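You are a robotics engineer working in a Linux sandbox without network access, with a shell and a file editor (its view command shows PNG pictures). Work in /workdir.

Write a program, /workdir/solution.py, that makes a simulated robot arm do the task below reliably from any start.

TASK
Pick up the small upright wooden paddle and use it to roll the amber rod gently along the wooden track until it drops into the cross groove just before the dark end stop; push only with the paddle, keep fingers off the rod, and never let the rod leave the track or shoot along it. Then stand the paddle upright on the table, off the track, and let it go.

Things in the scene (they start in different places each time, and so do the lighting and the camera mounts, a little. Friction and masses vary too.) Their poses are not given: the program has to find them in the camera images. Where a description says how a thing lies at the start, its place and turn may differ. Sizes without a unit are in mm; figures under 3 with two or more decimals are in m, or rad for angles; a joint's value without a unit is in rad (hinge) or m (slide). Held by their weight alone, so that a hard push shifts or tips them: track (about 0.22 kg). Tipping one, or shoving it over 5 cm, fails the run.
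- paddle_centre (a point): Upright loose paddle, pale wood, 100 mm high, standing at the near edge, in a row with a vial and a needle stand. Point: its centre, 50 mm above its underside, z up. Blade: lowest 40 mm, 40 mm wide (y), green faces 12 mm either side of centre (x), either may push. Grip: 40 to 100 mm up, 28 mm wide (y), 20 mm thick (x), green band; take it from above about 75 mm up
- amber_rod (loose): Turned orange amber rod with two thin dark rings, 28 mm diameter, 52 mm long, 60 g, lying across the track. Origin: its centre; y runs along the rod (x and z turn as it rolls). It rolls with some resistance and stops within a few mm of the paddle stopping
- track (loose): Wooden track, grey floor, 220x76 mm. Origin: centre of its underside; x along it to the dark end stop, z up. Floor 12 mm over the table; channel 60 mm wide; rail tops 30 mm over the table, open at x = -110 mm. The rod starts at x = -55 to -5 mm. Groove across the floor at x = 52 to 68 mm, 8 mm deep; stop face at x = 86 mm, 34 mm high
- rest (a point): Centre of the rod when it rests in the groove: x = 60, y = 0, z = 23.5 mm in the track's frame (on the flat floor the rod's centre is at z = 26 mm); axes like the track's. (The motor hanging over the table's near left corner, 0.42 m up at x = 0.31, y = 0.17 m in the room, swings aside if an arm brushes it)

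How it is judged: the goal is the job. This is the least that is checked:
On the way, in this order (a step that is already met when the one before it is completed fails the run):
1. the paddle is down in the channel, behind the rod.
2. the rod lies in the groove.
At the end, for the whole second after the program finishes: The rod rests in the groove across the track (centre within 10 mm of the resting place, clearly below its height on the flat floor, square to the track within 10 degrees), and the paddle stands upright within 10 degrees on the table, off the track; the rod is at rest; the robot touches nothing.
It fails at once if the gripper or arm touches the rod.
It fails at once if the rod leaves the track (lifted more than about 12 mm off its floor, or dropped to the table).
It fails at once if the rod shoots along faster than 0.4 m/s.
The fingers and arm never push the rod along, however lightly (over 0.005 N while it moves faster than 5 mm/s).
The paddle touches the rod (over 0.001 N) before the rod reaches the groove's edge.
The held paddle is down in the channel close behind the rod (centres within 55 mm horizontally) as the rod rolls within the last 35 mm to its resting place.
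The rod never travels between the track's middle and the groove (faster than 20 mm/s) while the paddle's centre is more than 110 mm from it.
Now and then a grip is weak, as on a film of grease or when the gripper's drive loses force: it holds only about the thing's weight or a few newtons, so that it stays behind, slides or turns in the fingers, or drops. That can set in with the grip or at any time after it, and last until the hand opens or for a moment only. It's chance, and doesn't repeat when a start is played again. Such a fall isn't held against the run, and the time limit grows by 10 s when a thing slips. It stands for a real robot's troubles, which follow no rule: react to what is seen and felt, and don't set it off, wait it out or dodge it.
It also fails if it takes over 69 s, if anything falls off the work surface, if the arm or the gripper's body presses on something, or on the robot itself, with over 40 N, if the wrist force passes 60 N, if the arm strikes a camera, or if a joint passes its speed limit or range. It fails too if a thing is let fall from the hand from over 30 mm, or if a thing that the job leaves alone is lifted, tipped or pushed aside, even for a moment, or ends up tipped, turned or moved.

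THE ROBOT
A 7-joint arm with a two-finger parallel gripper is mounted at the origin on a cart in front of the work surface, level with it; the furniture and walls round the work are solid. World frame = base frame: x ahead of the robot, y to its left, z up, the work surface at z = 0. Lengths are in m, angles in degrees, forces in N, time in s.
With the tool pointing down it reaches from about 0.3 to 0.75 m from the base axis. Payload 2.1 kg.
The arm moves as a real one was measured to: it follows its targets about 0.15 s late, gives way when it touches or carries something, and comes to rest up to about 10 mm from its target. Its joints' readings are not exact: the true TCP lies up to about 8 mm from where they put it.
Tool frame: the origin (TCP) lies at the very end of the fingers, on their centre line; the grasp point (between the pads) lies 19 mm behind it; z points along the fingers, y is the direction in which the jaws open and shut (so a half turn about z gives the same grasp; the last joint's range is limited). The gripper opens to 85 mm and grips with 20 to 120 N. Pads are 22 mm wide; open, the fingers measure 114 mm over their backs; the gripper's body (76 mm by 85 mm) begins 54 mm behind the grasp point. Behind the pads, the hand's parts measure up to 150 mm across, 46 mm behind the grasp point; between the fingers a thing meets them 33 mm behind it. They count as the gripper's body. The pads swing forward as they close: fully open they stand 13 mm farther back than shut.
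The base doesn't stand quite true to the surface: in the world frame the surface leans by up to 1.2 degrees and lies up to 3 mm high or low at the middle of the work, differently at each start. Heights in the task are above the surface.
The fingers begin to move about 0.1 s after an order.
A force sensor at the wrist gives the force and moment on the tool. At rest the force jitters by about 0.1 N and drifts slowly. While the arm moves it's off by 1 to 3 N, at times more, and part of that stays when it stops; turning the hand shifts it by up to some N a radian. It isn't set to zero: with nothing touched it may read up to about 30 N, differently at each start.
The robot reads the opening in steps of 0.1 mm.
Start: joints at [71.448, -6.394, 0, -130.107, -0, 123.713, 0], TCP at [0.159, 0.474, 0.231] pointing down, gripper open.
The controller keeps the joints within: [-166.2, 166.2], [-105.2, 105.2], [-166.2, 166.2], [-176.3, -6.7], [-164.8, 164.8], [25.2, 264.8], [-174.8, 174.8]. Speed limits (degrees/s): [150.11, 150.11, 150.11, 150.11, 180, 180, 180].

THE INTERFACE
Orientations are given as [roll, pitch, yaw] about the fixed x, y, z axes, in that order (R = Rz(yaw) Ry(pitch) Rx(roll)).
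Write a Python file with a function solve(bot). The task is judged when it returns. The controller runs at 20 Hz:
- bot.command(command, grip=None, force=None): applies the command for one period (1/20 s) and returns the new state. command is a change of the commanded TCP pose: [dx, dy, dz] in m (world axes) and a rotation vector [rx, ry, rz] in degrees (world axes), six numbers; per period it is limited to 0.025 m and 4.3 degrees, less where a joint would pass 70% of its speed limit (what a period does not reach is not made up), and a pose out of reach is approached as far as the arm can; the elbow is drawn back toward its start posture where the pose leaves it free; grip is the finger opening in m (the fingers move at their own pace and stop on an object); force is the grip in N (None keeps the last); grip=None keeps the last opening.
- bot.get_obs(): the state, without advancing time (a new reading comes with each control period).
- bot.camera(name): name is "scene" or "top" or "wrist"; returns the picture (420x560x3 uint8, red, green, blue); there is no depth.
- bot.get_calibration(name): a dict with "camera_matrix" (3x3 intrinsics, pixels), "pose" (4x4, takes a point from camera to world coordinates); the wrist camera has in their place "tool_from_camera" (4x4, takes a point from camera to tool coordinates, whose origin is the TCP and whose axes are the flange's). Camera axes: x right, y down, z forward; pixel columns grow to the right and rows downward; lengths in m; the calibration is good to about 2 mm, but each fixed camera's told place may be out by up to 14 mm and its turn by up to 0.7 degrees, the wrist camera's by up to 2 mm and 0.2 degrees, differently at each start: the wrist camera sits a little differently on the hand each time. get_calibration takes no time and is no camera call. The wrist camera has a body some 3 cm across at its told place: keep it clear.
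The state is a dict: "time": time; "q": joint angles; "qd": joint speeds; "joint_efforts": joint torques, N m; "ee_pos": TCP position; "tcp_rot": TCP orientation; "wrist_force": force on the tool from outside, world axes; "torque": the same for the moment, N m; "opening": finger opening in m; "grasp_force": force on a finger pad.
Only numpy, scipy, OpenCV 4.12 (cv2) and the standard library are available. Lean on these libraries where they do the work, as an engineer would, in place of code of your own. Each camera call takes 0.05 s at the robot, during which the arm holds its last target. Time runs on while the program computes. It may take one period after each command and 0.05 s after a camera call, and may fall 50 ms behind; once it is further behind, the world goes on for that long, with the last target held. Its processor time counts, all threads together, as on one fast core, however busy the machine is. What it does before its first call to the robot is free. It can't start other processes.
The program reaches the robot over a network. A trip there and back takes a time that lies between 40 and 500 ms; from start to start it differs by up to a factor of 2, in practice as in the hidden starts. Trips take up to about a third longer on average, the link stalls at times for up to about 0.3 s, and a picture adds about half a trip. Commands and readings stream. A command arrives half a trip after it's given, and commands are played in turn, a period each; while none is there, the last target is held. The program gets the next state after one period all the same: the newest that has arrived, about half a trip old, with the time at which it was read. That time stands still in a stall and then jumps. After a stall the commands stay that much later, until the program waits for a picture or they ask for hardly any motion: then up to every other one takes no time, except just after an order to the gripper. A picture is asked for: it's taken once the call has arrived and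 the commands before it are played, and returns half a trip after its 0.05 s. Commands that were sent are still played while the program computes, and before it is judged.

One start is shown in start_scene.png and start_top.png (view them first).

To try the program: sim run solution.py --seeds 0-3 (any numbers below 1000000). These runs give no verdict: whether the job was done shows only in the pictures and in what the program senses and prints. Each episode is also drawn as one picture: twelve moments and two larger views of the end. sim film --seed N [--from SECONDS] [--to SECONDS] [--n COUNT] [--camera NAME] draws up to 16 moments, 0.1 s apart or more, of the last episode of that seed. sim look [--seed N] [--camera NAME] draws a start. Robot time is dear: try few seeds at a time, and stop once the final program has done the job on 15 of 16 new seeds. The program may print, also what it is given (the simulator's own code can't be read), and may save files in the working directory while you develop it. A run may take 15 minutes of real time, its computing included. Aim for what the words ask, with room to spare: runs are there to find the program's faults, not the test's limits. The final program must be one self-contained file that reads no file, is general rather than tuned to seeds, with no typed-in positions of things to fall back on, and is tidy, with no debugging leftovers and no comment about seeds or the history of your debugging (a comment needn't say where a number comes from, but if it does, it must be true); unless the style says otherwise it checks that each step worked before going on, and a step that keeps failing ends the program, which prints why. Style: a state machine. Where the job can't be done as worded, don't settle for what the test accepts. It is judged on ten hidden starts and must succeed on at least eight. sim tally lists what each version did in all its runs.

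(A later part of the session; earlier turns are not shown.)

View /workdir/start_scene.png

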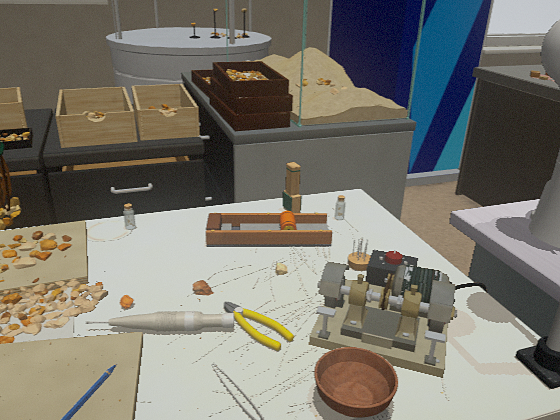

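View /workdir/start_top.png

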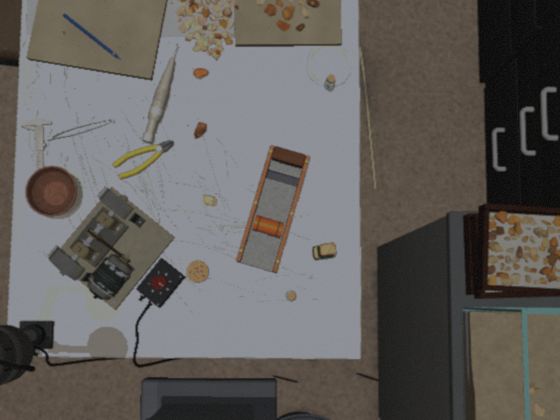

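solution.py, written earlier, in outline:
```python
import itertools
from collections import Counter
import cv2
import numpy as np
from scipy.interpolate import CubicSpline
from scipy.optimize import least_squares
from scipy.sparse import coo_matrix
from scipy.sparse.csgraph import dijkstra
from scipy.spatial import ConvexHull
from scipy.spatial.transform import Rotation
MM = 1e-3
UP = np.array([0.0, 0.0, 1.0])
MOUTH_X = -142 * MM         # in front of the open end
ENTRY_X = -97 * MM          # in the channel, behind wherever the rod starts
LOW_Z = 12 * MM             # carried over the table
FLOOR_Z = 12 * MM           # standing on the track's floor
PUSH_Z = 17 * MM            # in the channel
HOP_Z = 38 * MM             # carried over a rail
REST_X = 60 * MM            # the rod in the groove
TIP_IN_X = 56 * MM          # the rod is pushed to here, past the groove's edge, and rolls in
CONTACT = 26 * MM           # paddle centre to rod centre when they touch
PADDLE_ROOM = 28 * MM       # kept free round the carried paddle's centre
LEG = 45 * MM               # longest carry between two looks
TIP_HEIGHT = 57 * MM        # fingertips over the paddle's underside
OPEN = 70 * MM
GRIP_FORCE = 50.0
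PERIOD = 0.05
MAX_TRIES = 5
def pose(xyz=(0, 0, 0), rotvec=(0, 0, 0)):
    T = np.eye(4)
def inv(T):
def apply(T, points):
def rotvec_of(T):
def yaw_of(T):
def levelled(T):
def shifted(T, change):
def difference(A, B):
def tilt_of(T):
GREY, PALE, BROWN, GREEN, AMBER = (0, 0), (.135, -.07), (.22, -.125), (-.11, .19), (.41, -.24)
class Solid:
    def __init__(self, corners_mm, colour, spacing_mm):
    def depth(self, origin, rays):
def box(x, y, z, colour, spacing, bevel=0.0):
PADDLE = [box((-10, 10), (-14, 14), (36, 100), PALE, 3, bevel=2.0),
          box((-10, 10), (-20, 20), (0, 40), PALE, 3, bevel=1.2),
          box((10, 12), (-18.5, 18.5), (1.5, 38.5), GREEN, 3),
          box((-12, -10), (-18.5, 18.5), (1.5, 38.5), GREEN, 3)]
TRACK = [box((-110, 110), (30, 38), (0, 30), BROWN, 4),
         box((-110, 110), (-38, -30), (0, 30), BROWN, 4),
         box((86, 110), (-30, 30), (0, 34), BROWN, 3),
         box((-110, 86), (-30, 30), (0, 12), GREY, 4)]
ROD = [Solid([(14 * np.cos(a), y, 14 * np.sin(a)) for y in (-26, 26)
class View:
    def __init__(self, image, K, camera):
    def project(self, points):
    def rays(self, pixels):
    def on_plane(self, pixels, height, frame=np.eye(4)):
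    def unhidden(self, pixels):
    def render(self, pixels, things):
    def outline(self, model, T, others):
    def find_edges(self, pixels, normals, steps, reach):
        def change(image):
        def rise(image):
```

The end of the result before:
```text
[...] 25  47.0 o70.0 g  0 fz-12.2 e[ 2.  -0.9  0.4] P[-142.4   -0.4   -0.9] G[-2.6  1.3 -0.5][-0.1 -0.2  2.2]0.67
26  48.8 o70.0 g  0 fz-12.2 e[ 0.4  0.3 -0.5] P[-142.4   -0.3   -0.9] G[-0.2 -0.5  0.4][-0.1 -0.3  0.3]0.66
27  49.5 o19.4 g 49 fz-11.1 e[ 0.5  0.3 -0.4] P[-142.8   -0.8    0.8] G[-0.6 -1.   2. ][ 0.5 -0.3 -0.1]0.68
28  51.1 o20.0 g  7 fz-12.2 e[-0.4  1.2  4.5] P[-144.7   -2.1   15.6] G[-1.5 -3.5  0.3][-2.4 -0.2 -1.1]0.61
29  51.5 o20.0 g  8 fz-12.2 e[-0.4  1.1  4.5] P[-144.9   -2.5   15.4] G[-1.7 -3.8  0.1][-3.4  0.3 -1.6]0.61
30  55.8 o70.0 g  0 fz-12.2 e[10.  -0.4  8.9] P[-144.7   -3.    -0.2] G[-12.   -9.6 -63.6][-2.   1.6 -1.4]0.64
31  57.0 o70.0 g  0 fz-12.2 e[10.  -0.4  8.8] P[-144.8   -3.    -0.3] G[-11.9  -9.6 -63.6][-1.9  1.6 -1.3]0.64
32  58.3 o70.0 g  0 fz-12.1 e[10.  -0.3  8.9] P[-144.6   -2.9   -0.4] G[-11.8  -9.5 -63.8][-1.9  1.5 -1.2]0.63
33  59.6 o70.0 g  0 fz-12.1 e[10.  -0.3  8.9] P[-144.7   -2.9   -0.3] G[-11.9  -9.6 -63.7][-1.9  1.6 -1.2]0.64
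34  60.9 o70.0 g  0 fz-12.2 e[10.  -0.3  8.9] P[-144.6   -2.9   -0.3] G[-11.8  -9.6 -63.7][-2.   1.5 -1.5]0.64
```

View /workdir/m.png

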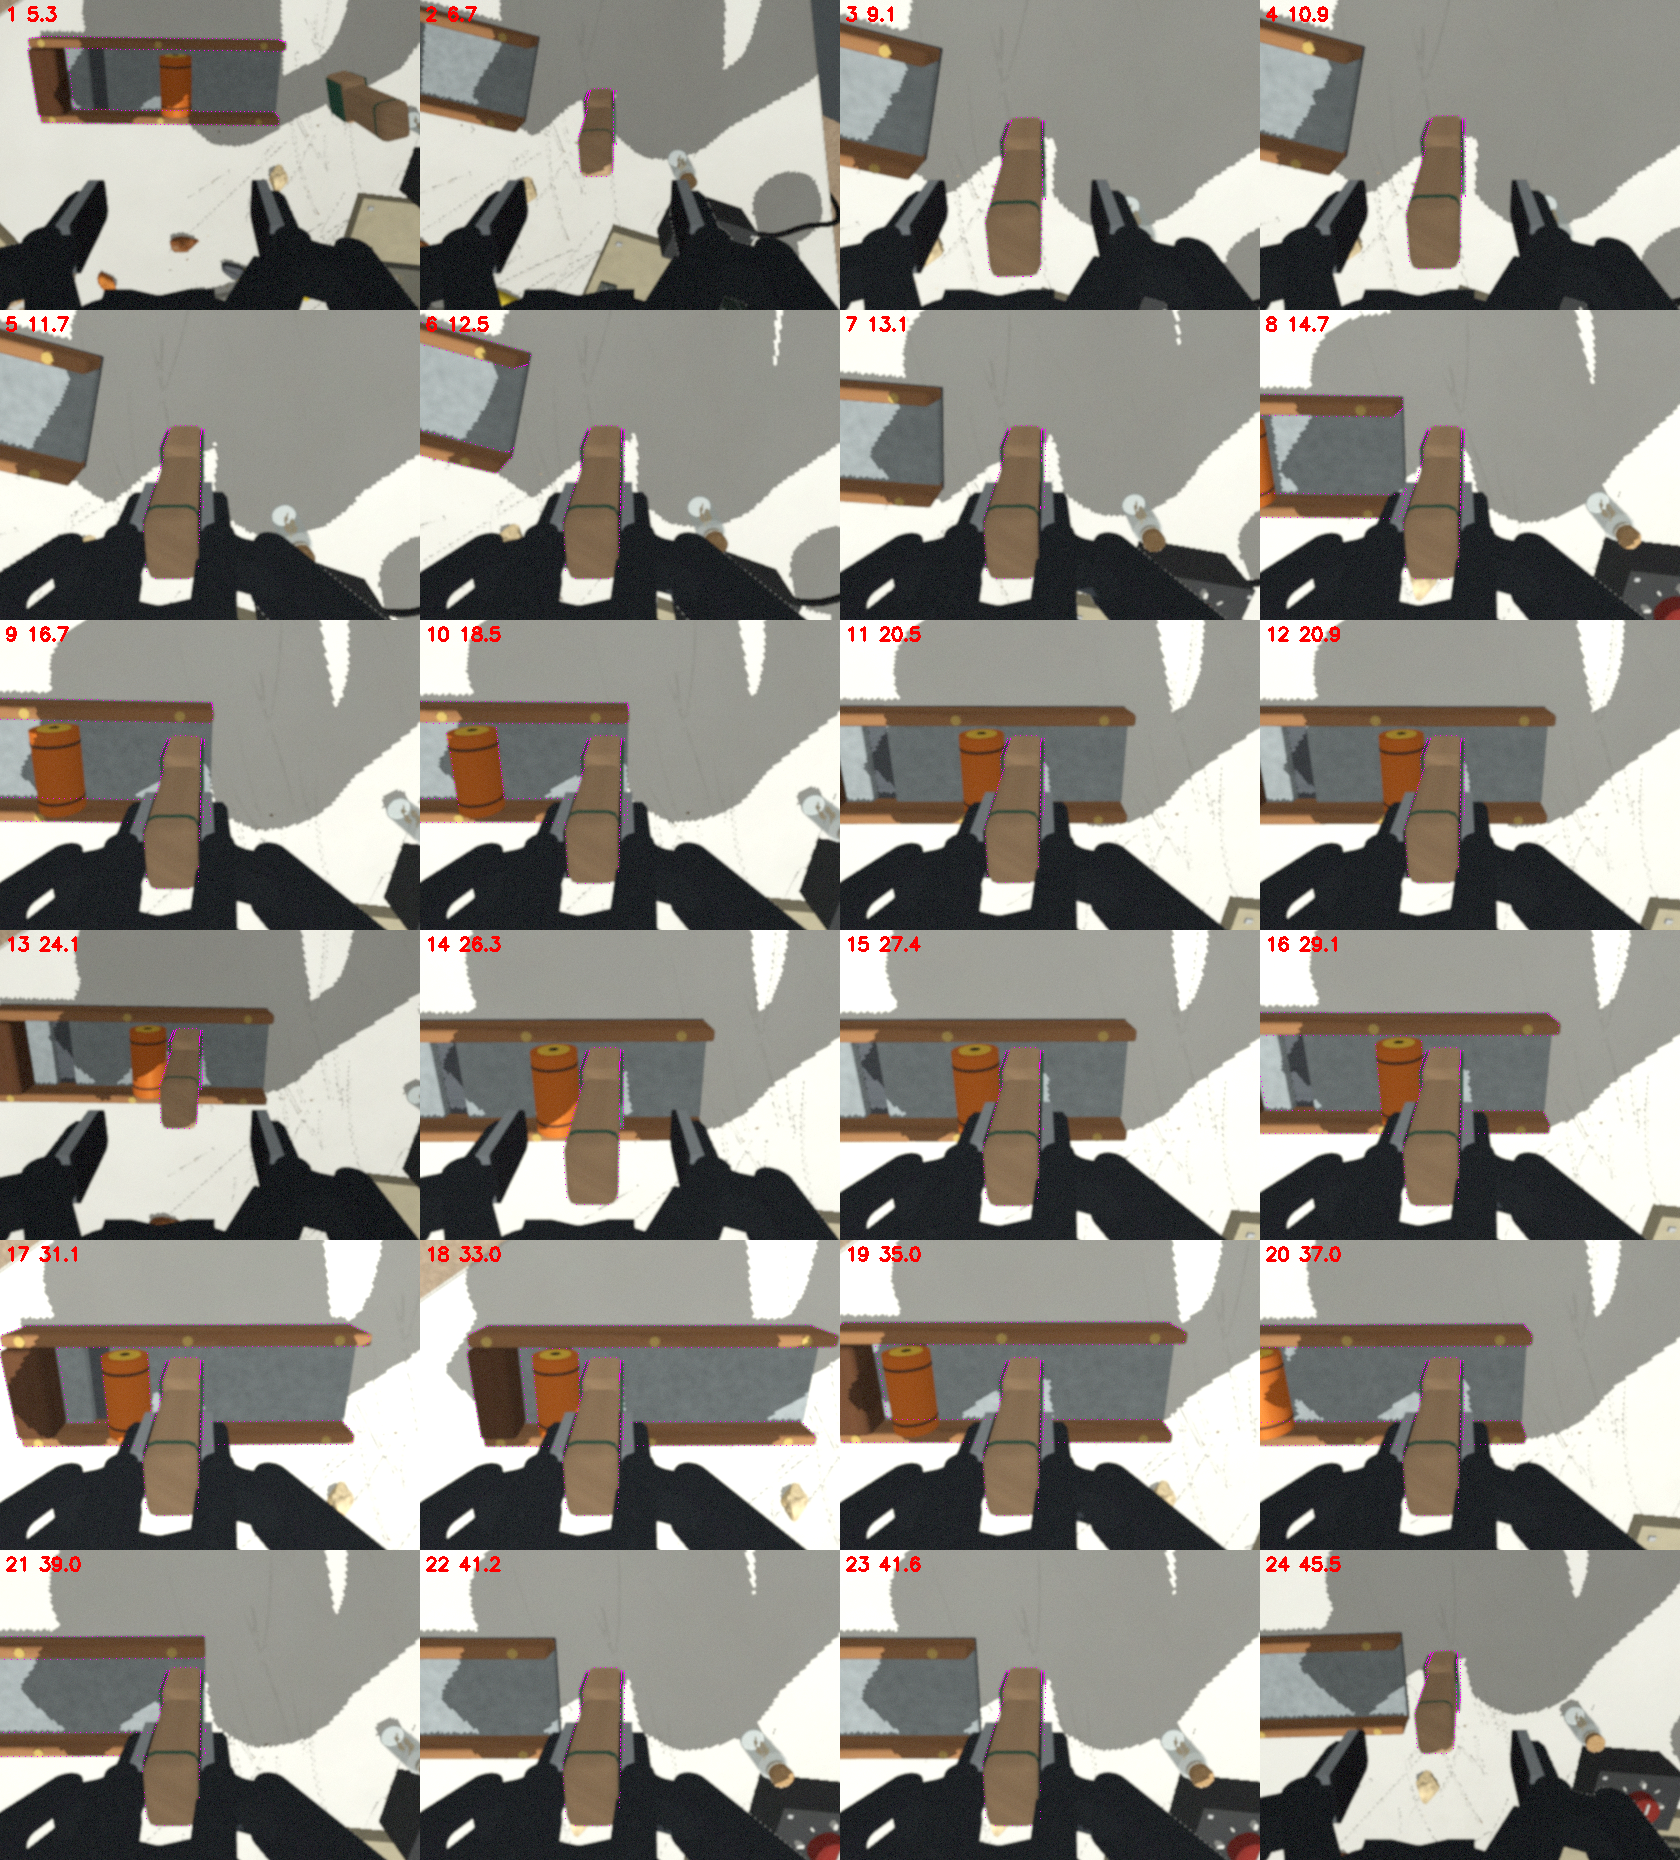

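```bash
cd /workdir; cat > pl.py <<'E'
import sys,pickle
from solution import *
L=pickle.load(open(sys.argv[1],'rb'));t0,t1=float(sys.argv[2]),float(sys.argv[3])
S=[s for s in L['steps'] if t0<=s[2]['time']<=t1]
t=np.array([s[2]['time'] for s in S]);tool=[pose(s[2]['ee_pos'],Rotation.from_euler('xyz',s[2]['tcp_rot'],degrees=True).as_rotvec()) for s in S]
e=np.array([difference(T,s[0]) for T,s in zip(tool,S)]);tr=np.array([s[1] for s in S]);g=np.array([s[0][:3,3] for s in S])
sc=np.r_[[1e3]*3,[57.3*4]*3];H=180;W=1900;im=np.full((H*8,W,3),255,np.uint8)
def line(k,y,c): cv2.polylines(im,[np.c_[(t-t0)/(t1-t0)*W,H*k+H/2-np.clip(y,-12,12)*7].astype(np.int32)],False,c,1)
for k in range(8):
    for y in(-5,0,5): line(k,t*0+y,(200,200,200))
for x in range(int(t0),int(t1)+1):
    u=int((x-t0)/(t1-t0)*W);cv2.line(im,(u,0),(u,H*8),(220,220,220));cv2.putText(im,str(x),(u,12),0,.45,(0,0,0))
for k in range(6):
    line(k,e[:,k]*sc[k],(0,0,255));line(k,tr[:,k]*sc[k],(255,0,0))
    if k<3: line(k,np.gradient(g[:,k])*2e3,(0,160,0))
f=np.array([s[2]['wrist_force'] for s in S]);f-=np.median(f,axis=0)
for k,c in enumerate([(200,200,0),(0,200,200),(0,0,255)]): line(6,f[:,k],c)
line(7,np.array([s[2]['grasp_force'] for s in S])/5,(0,0,255));line(7,np.array([s[2]['opening']*1e3-20 for s in S]),(255,0,0))
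cv2.imwrite('m2.png',im)
E
python3 pl.py d/r_48317.pkl 6 34; cp m2.png m3.png; python3 pl.py d/r_48317.pkl 33 58
```

View /workdir/m3.png

View /workdir/m2.png

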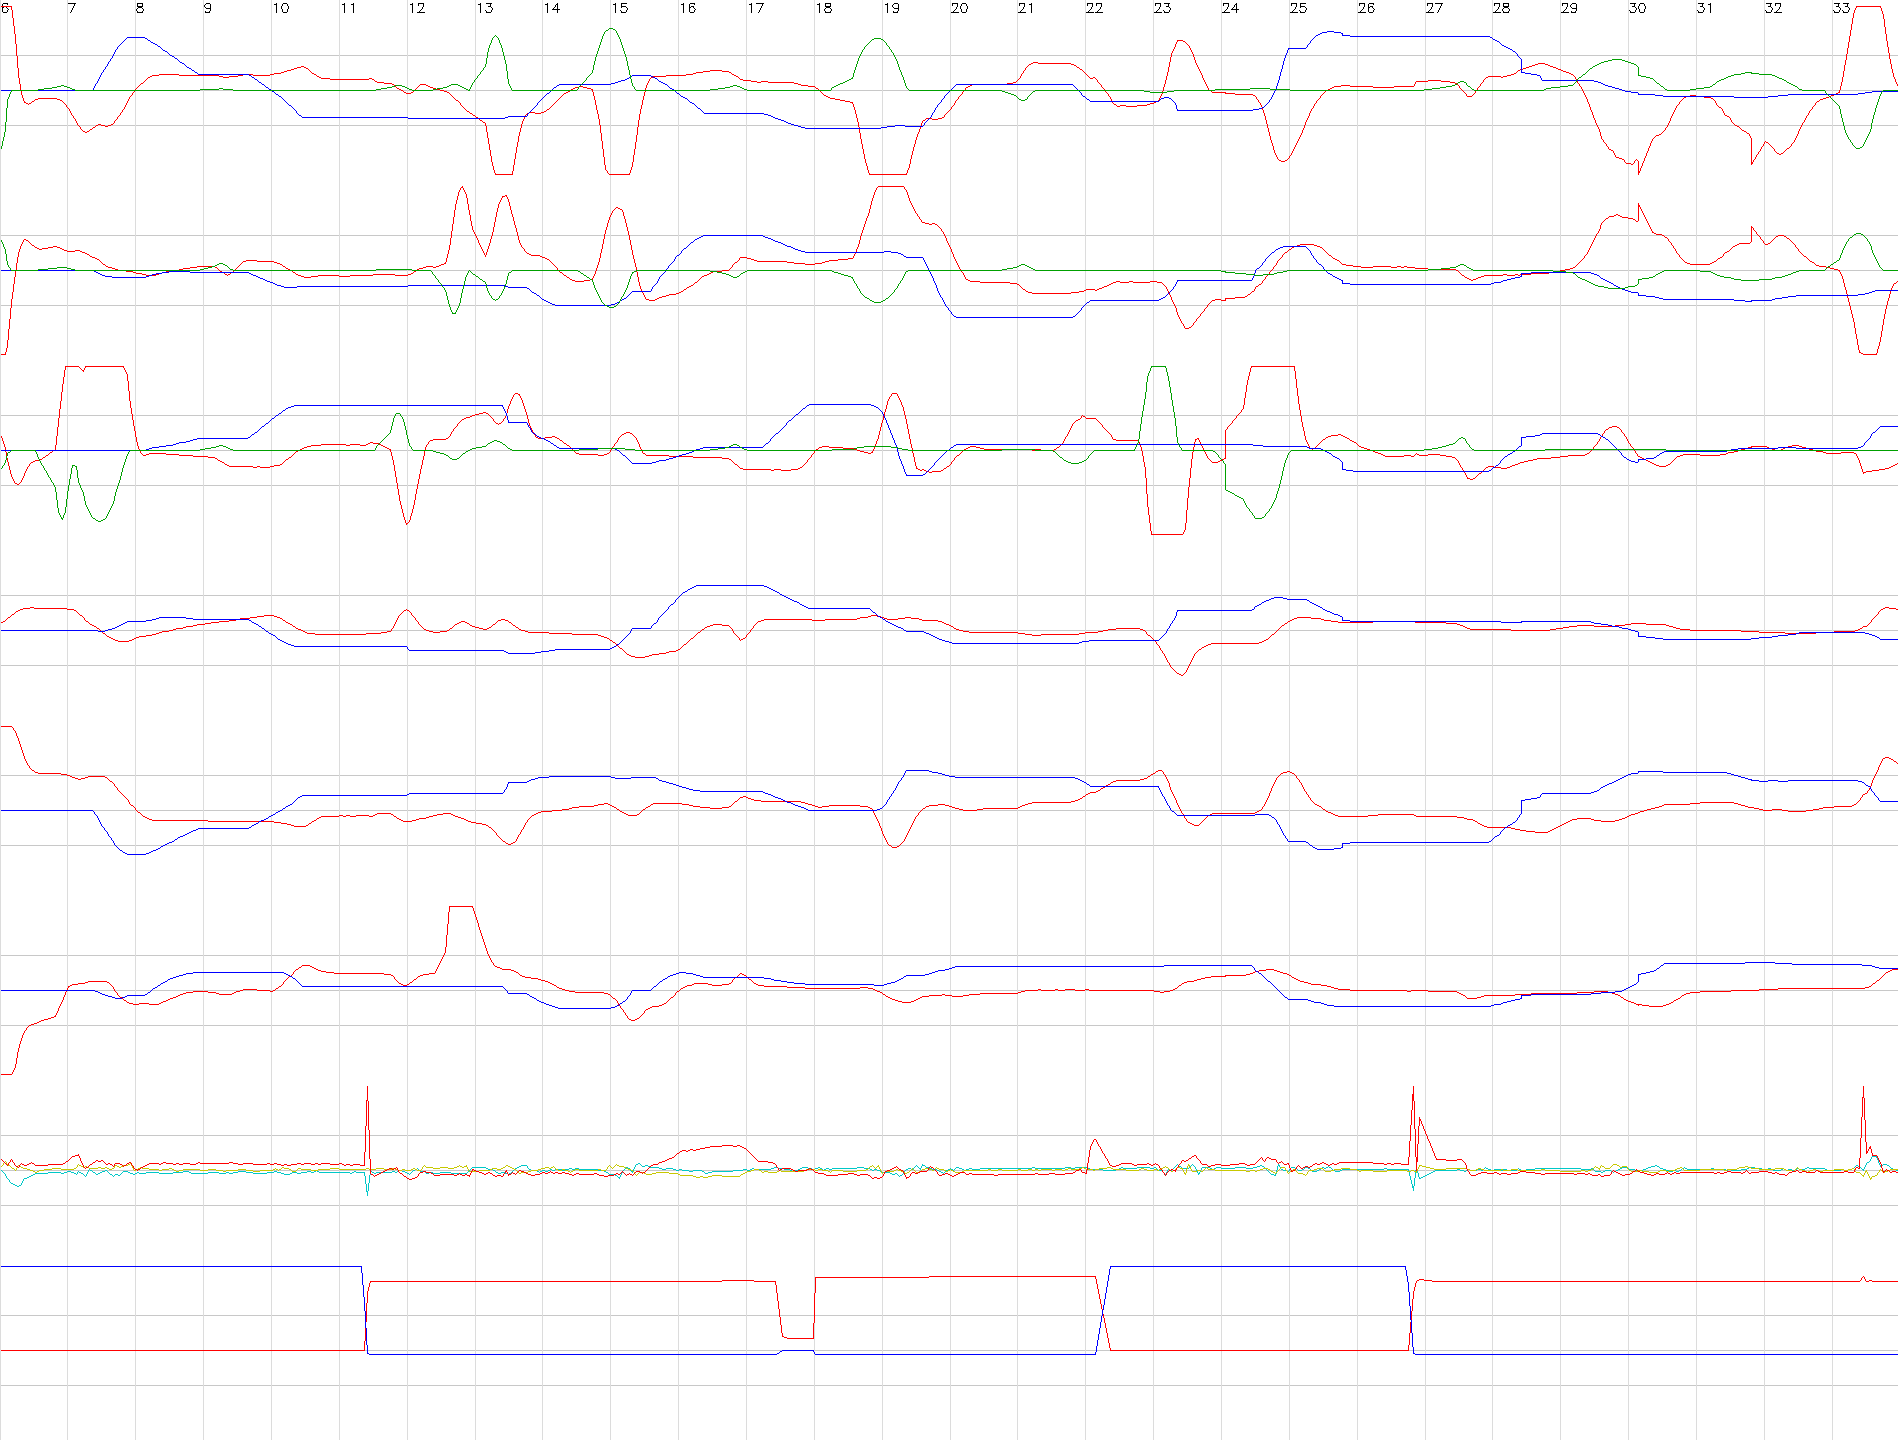

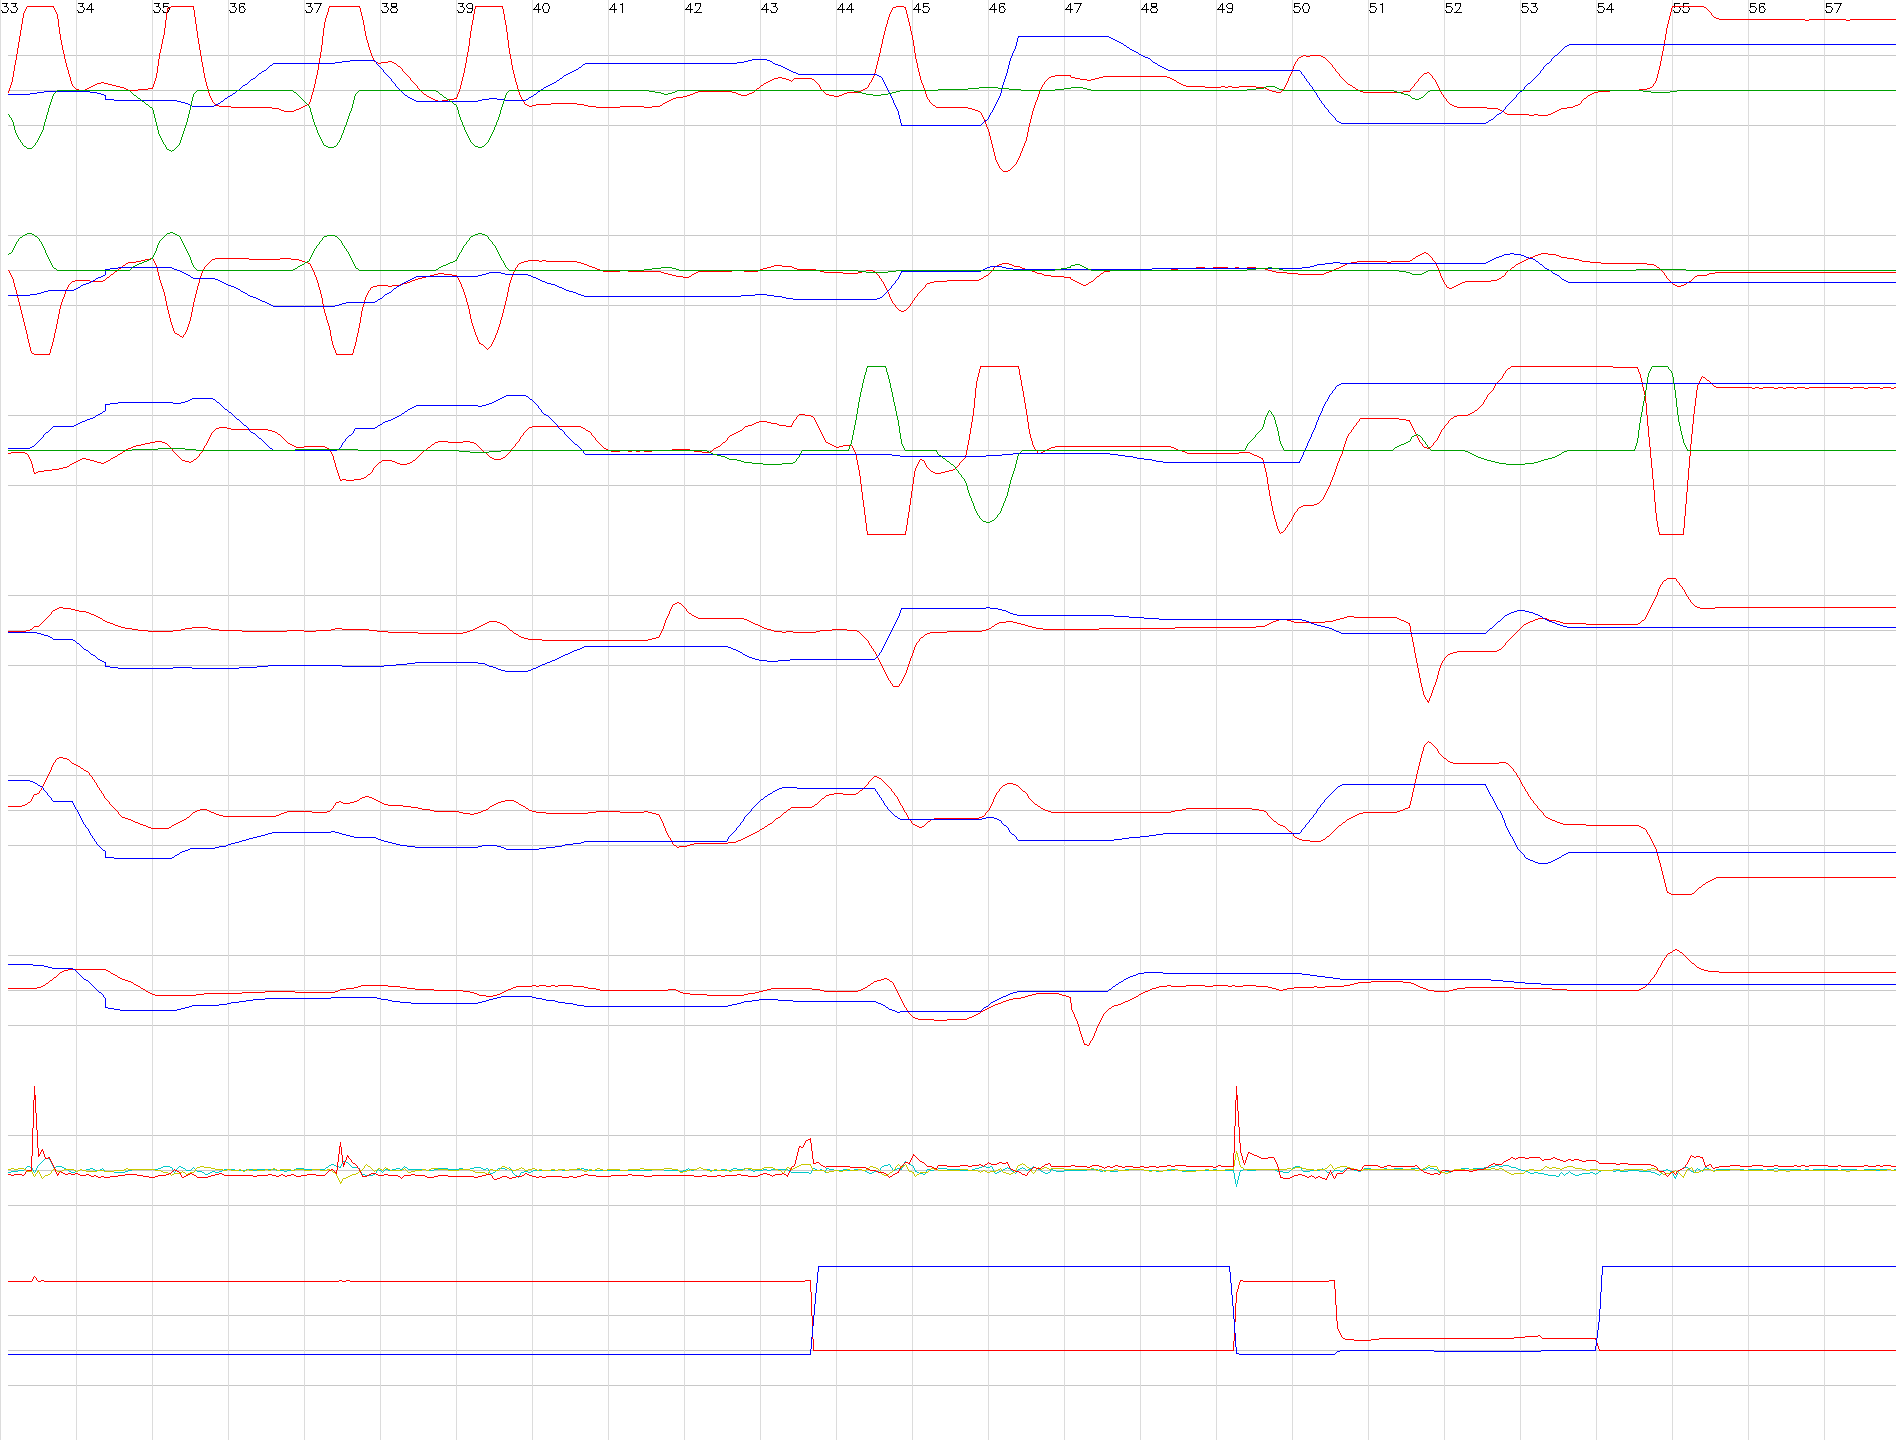

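```bash
cd /workdir; cat > idf.py <<'E'
import sys,pickle
from solution import *
np.set_printoptions(precision=3,suppress=True,linewidth=200)
DH=[(0,0,.333),(0,-90,0),(0,90,.316),(.0825,90,0),(-.0825,-90,.384),(0,90,0),(.088,90,0)]
def frames(q):
    T=np.eye(4);F=[]
    for (a,al,d),t in zip(DH,np.radians(q)):
        T=T@pose((a,0,0),(np.radians(al),0,0))@pose((0,0,d),(0,0,t));F.append(T)
    return F
def jac(q,p): return np.array([np.r_[np.cross(T[:3,2],p-T[:3,3]),T[:3,2]] for T in frames(q)]).T
def toolof(s): return pose(s['ee_pos'],Rotation.from_euler('xyz',s['tcp_rot'],degrees=True).as_rotvec())
def load(f):
    if 'p1' in f:
        l,_=pickle.load(open(f,'rb'));return [(pose(p,Rotation.from_quat(q).as_rotvec()),o) for p,q,o in l]
    return [(shifted(g,t),s) for g,t,s in pickle.load(open(f,'rb'))['steps']]
if __name__=='__main__':
 for f in sys.argv[1:]:
  S=load(f);print((inv(frames(S[50][1]['q'])[-1])@toolof(S[50][1]))[:3,3])
  q=np.array([s['q'] for _,s in S]);qd=np.array([s['qd'] for _,s in S])
  for lag in (3,4,5):
    A=[];b=[];sg=np.zeros(7)
    for i in range(10,len(S)):
        s=S[i][1];dq=q[i]-q[i-1];sg=np.where(np.abs(dq)>.02,np.sign(dq),sg)
        sp=np.linalg.norm(difference(S[i][0],S[i-8][0])*[1,1,1,.3,.3,.3])/.4
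        if sp<0.03 and s['ee_pos'][2]<.3 and np.abs(dq).max()>.02:
            w=np.array([1,1,1,.2,.2,.2])*1e3
            J=jac(s['q'],s['ee_pos'])*w[:,None]*np.pi/180
            A.append(np.c_[J*sg,np.eye(6)]);b.append(difference(toolof(s),S[i-lag][0])*w)
    A=np.vstack(A);b=np.concatenate(b);x=np.linalg.lstsq(A,b,rcond=None)[0]
    print(lag,len(b)//6,x,b.reshape(-1,6).std(0),(b-A@x).reshape(-1,6).std(0))
E
python3 idf.py d/p1.pkl d/r_48317.pkl
python3 - <<'E'
import pickle,numpy as np
np.set_printoptions(precision=2,suppress=True,linewidth=200)
L=pickle.load(open('/workdir/d/r_48317.pkl','rb'))
for g,t,s in L['steps']:
    if 32.7<s['time']<35.5: print(round(s['time'],2),s['q'],s['qd'].round(1),s['joint_efforts'])
E
```

```text
[ 0.   -0.    0.28]
3 78 [-0.016 -0.035 -0.026 -0.109 -0.712 -0.702 -0.873 -1.286  0.859 -0.853 -0.34   0.686 -0.144] [1.953 1.066 1.295 2.352 3.871 3.076] [1.94  1.108 0.855 1.062 2.093 0.94 ]
4 78 [-0.016 -0.036 -0.025 -0.111 -0.711 -0.703 -0.873 -1.297  0.866 -0.867 -0.342  0.687 -0.143] [1.951 1.066 1.3   2.352 3.871 3.076] [1.942 1.118 0.85  1.064 2.093 0.94 ]
5 78 [-0.016 -0.035 -0.024 -0.108 -0.713 -0.703 -0.873 -1.306  0.88  -0.887 -0.337  0.688 -0.146] [1.939 1.063 1.294 2.352 3.871 3.076] [1.918 1.098 0.837 1.059 2.086 0.941]
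[ 0.   -0.    0.28]
3 437 [-0.023 -0.189 -0.065 -0.117 -0.786 -0.558 -0.869 -0.692  1.669 -2.019  0.318  0.294  0.947] [4.017 2.813 3.073 2.6   3.34  2.029] [3.491 2.151 2.59  1.537 2.179 1.565]
4 437 [-0.018 -0.183 -0.063 -0.11  -0.784 -0.573 -0.856 -0.639  1.627 -2.014  0.294  0.304  0.949] [3.928 2.692 2.911 2.543 3.305 1.973] [3.315 2.006 2.436 1.464 2.077 1.504]
5 437 [-0.013 -0.174 -0.061 -0.101 -0.779 -0.585 -0.839 -0.579  1.585 -1.999  0.266  0.317  0.951] [3.829 2.58  2.741 2.489 3.267 1.923] [3.117 1.872 2.29  1.402 1.974 1.455]
32.73 [-17.71  33.58  -0.61 -98.36   0.51 131.88 -76.86] [-0.1  2.4  0.1  4.   0.  -1.9  0. ] [ -1.67 -47.03  -0.54  23.32  -0.04   1.81  -0.35]
32.77 [-17.71  33.68  -0.61 -98.2    0.51 131.81 -76.86] [-0.1  2.1  0.1  3.4  0.1 -1.8  0. ] [ -1.67 -47.09  -0.52  23.32  -0.04   1.81  -0.37]
32.83 [-17.72  33.77  -0.61 -98.05   0.51 131.72 -76.86] [-0.   1.6  0.1  2.5 -0.  -1.4  0. ] [ -1.69 -47.16  -0.51  23.32  -0.01   1.82  -0.37]
32.88 [-17.72  33.85  -0.61 -97.94   0.51 131.66 -76.86] [ 0.1  1.1  0.   1.4  0.  -0.8  0. ] [ -1.68 -47.23  -0.54  23.35  -0.06   1.83  -0.36]
32.93 [-17.72  33.89  -0.61 -97.88   0.51 131.62 -76.86] [ 0.   0.6 -0.   0.9 -0.1 -0.6 -0. ] [ -1.72 -47.23  -0.52  23.41  -0.02   1.81  -0.38]
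33.11 [-17.72  33.92  -0.61 -97.82   0.51 131.56 -76.86] [ 0.1 -0.1  0.   0.1 -0.  -0.2 -0. ] [ -1.68 -47.12  -0.5   23.42  -0.05   1.81  -0.35]
33.16 [-17.72  33.91  -0.61 -97.81   0.51 131.55 -76.86] [-0.  -0.  -0.   0.1 -0.  -0.   0. ] [ -1.72 -47.13  -0.51  23.43  -0.05   1.82  -0.35]
33.2 [-17.71  33.92  -0.61 -97.81   0.51 131.55 -76.86] [-0.1  0.   0.   0.   0.  -0.1 -0.1] [ -1.68 -47.17  -0.46  23.28  -0.04   1.81  -0.37]
33.25 [-17.72  33.92  -0.61 -97.81   0.51 131.54 -76.86] [-0.1 -0.1  0.   0.1  0.1 -0.5 -0. ] [ -1.47 -47.21  -0.3   22.77  -0.05   1.79  -0.34]
33.31 [-17.71  33.92  -0.61 -97.81   0.51 131.49 -76.86] [-0.  -0.1 -0.  -0.2  0.  -0.9 -0.1] [ -1.1  -47.35   0.03  21.8   -0.05   1.79  -0.36]
33.36 [-17.72  33.92  -0.61 -97.85   0.51 131.48 -76.85] [ 0.   0.   0.  -1.6 -0.  -0.1 -0. ] [ -0.57 -47.82   0.43  21.01  -0.01   1.75  -0.34]
33.41 [-17.72  33.92  -0.61 -97.99   0.51 131.48 -76.86] [-0.   0.1  0.  -3.9  0.1  0.1  0.1] [ -0.06 -48.94   0.87  20.82  -0.03   1.92  -0.28]
33.46 [-17.71  33.9   -0.6  -98.25   0.51 131.48 -76.86] [-0.1 -2.7  0.3 -3.6  0.5  3.4 -0. ] [  0.48 -49.87   1.32  20.48   0.03   2.05  -0.28]
33.5 [-17.72  33.74  -0.57 -98.48   0.5  131.49 -76.86] [ 0.  -5.   0.9 -8.6 -0.8 -0.8 -0. ] [  0.68 -48.82   1.36  19.35  -0.02   1.96  -0.23]
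33.56 [-17.72  33.32  -0.5  -99.13   0.5  131.49 -76.86] [ -0.   -8.8   1.8 -14.1  -0.2   0.4   0. ] [  0.85 -48.54   1.33  19.33  -0.     2.27  -0.15]
33.6 [-17.71  32.91  -0.42 -99.78   0.5  131.5  -76.86] [  0.2 -10.8   2.  -16.8   0.1  -0.2   0. ] [  0.71 -48.42   1.16  19.78   0.03   2.57  -0.12]
33.65 [ -17.69   32.32   -0.32 -100.69    0.5   131.49  -76.86] [  0.7 -12.4   1.7 -19.3   0.1   0.1   0.1] [  0.62 -48.37   0.98  20.21  -0.     2.94  -0.04]
33.71 [ -17.63   31.57   -0.24 -101.87    0.5   131.55  -76.86] [  1.2 -13.2   1.2 -21.    0.    2.3  -0.1] [  0.32 -48.25   0.82  20.79   0.03   3.3    0.01]
33.76 [ -17.57   30.91   -0.19 -102.93    0.5   131.75  -76.86] [  1.5 -12.8   0.8 -21.    0.    5.6   0. ] [  0.07 -48.13   0.56  21.29   0.03   3.43   0.04]
33.8 [ -17.5    30.4    -0.17 -103.79    0.5   132.03  -76.86] [  1.4 -11.9   0.4 -19.8   0.    7.4   0. ] [ -0.16 -48.03   0.41  21.67   0.01   3.51   0.09]
33.86 [ -17.42   29.76   -0.16 -104.85    0.51  132.5   -76.86] [  1.   -9.7  -0.  -16.1   0.    8.    0.2] [ -0.37 -47.72   0.26  22.13  -0.     3.53   0.09]
33.91 [ -17.39   29.34   -0.16 -105.53    0.51  132.86  -76.86] [  0.4  -7.1   0.  -11.3   0.1   6.2   0. ] [ -0.37 -47.41   0.23  22.1   -0.01   3.52   0.07]
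33.96 [ -17.38   29.05   -0.16 -105.99    0.5   133.12  -76.86] [-0.1 -4.7 -0.1 -7.1  0.   4.3  0.1] [ -0.21 -47.18   0.31  21.84   0.02   3.48   0.05]
34.01 [ -17.38   28.86   -0.17 -106.26    0.5   133.3   -76.86] [ 0.  -2.7  0.1 -4.   0.   2.8  0. ] [ -0.2  -47.05   0.33  21.59  -0.02   3.47   0.07]
34.06 [ -17.38   28.76   -0.16 -106.4     0.5   133.41  -76.86] [-0.1 -1.2 -0.  -1.9  0.   1.9 -0. ] [ -0.18 -47.06   0.31  21.4   -0.03   3.43   0.07]
34.1 [ -17.38   28.73   -0.17 -106.46    0.5   133.49  -76.86] [ 0.1 -0.5  0.1 -1.2  0.   2.  -0.1] [ -0.12 -47.25   0.31  21.19   0.     3.5    0.08]
34.16 [ -17.38   28.7    -0.17 -106.55    0.51  133.68  -76.86] [-0.  -0.6 -0.  -2.2  0.   4.7 -0. ] [  0.04 -47.51   0.43  21.01  -0.     3.48   0.17]
34.2 [ -17.38   28.67   -0.16 -106.66    0.5   133.92  -76.86] [ 0.1 -0.8  0.1 -3.2  0.   6.1  0. ] [  0.17 -47.65   0.5   21.08   0.     3.47   0.23]
34.25 [ -17.38   28.61   -0.16 -106.85    0.5   134.25  -76.86] [ 0.  -1.6 -0.  -4.4 -0.1  7.1  0.1] [  0.31 -47.8    0.56  21.17   0.     3.47   0.29]
34.3 [ -17.37   28.52   -0.16 -107.09    0.5   134.61  -76.86] [ 0.2 -2.2 -0.  -5.2 -0.   7.4  0.1] [  0.4  -47.79   0.58  21.24   0.02   3.47   0.35]
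34.35 [ -17.36   28.4    -0.16 -107.36    0.5   134.99  -76.85] [ 0.3 -2.8 -0.1 -5.6 -0.   7.3  0.5] [  0.45 -47.74   0.58  21.31   0.     3.53   0.36]
34.39 [ -17.34   28.27   -0.16 -107.6     0.5   135.29  -76.81] [ 0.5 -3.2  0.  -5.9 -0.   7.   1.4] [  0.47 -47.65   0.53  21.3   -0.03   3.51   0.37]
34.39 [ -17.34   28.27   -0.16 -107.6     0.5   135.29  -76.81] [ 0.5 -3.2  0.  -5.9 -0.   7.   1.4] [  0.47 -47.65   0.53  21.3   -0.03   3.51   0.37]
34.39 [ -17.34   28.27   -0.16 -107.6     0.5   135.29  -76.81] [ 0.5 -3.2  0.  -5.9 -0.   7.   1.4] [  0.47 -47.65   0.53  21.3   -0.03   3.51   0.37]
34.39 [ -17.34   28.27   -0.16 -107.6     0.5   135.29  -76.81] [ 0.5 -3.2  0.  -5.9 -0.   7.   1.4] [  0.47 -47.65   0.53  21.3   -0.03   3.51   0.37]
34.61 [ -17.18   27.56   -0.17 -108.73    0.5   136.4   -76.34] [ 0.6 -2.8  0.  -3.6  0.   2.4  1.6] [  0.01 -46.68   0.04  21.27  -0.11   3.52   0.33]
34.66 [ -17.16   27.43   -0.17 -108.88    0.5   136.49  -76.27] [ 0.3 -2.1  0.  -2.5 -0.   1.5  1.1] [  0.08 -46.57  -0.    21.25  -0.1    3.52   0.35]
34.7 [ -17.15   27.36   -0.17 -108.98    0.5   136.55  -76.22] [ 0.  -1.6 -0.1 -2.1 -0.   1.5  1.3] [  0.14 -46.6    0.09  21.15  -0.13   3.55   0.37]
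34.75 [ -17.16   27.29   -0.16 -109.07    0.5   136.64  -76.14] [ 0.  -1.3 -0.1 -2.  -0.   1.8  1.8] [  0.29 -46.65   0.17  21.11  -0.14   3.56   0.35]
35.01 [ -17.07   26.98   -0.16 -109.55    0.5   137.06  -75.68] [ 0.2 -0.8 -0.  -1.  -0.   0.6  0.7] [  0.12 -46.51  -0.06  21.19  -0.21   3.56   0.37]
35.06 [ -17.07   26.95   -0.16 -109.59    0.5   137.08  -75.65] [ 0.1 -0.4  0.  -0.6  0.   0.4  0.4] [  0.14 -46.51  -0.06  21.14  -0.23   3.55   0.37]
35.1 [ -17.06   26.93   -0.17 -109.61    0.5   137.1   -75.63] [ 0.  -0.4  0.  -0.5  0.   0.2  0.4] [  0.24 -46.49   0.01  21.02  -0.23   3.56   0.38]
35.16 [ -17.06   26.9    -0.16 -109.68    0.5   137.12  -75.61] [ 0.  -0.9 -0.  -1.9 -0.1  0.8  0.4] [  0.47 -46.58   0.25  20.65  -0.22   3.49   0.39]
35.21 [ -17.05   26.82   -0.17 -109.84    0.51  137.19  -75.58] [ 0.5 -2.2 -0.  -4.8 -0.1  1.7  0.7] [  0.73 -46.7    0.47  20.36  -0.22   3.43   0.35]
35.25 [ -17.02   26.69   -0.17 -110.1     0.51  137.28  -75.54] [ 0.9 -3.9  0.1 -7.8  0.   2.8  1.2] [  0.89 -46.82   0.62  20.26  -0.24   3.45   0.36]
35.3 [ -16.96   26.44   -0.17 -110.59    0.5   137.45  -75.47] [  1.6  -6.    0.1 -11.5  -0.1   4.    1.7] [  0.82 -46.83   0.65  20.44  -0.23   3.48   0.4 ]
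35.36 [ -16.86   26.02   -0.17 -111.37    0.51  137.73  -75.35] [  2.2  -8.6  -0.  -15.5   0.    5.2   2.3] [  0.78 -46.72   0.7   20.44  -0.28   3.51   0.35]
35.4 [ -16.76   25.62   -0.16 -112.07    0.5   137.96  -75.25] [  2.6 -10.4  -0.  -18.    0.    5.8   2.6] [  0.64 -46.44   0.6   20.53  -0.32   3.48   0.34]
35.45 [ -16.62   25.06   -0.16 -113.02    0.5   138.26  -75.12] [  2.8 -12.1   0.  -19.9  -0.1   5.7   2.7] [  0.38 -46.02   0.45  20.66  -0.31   3.47   0.38]
```

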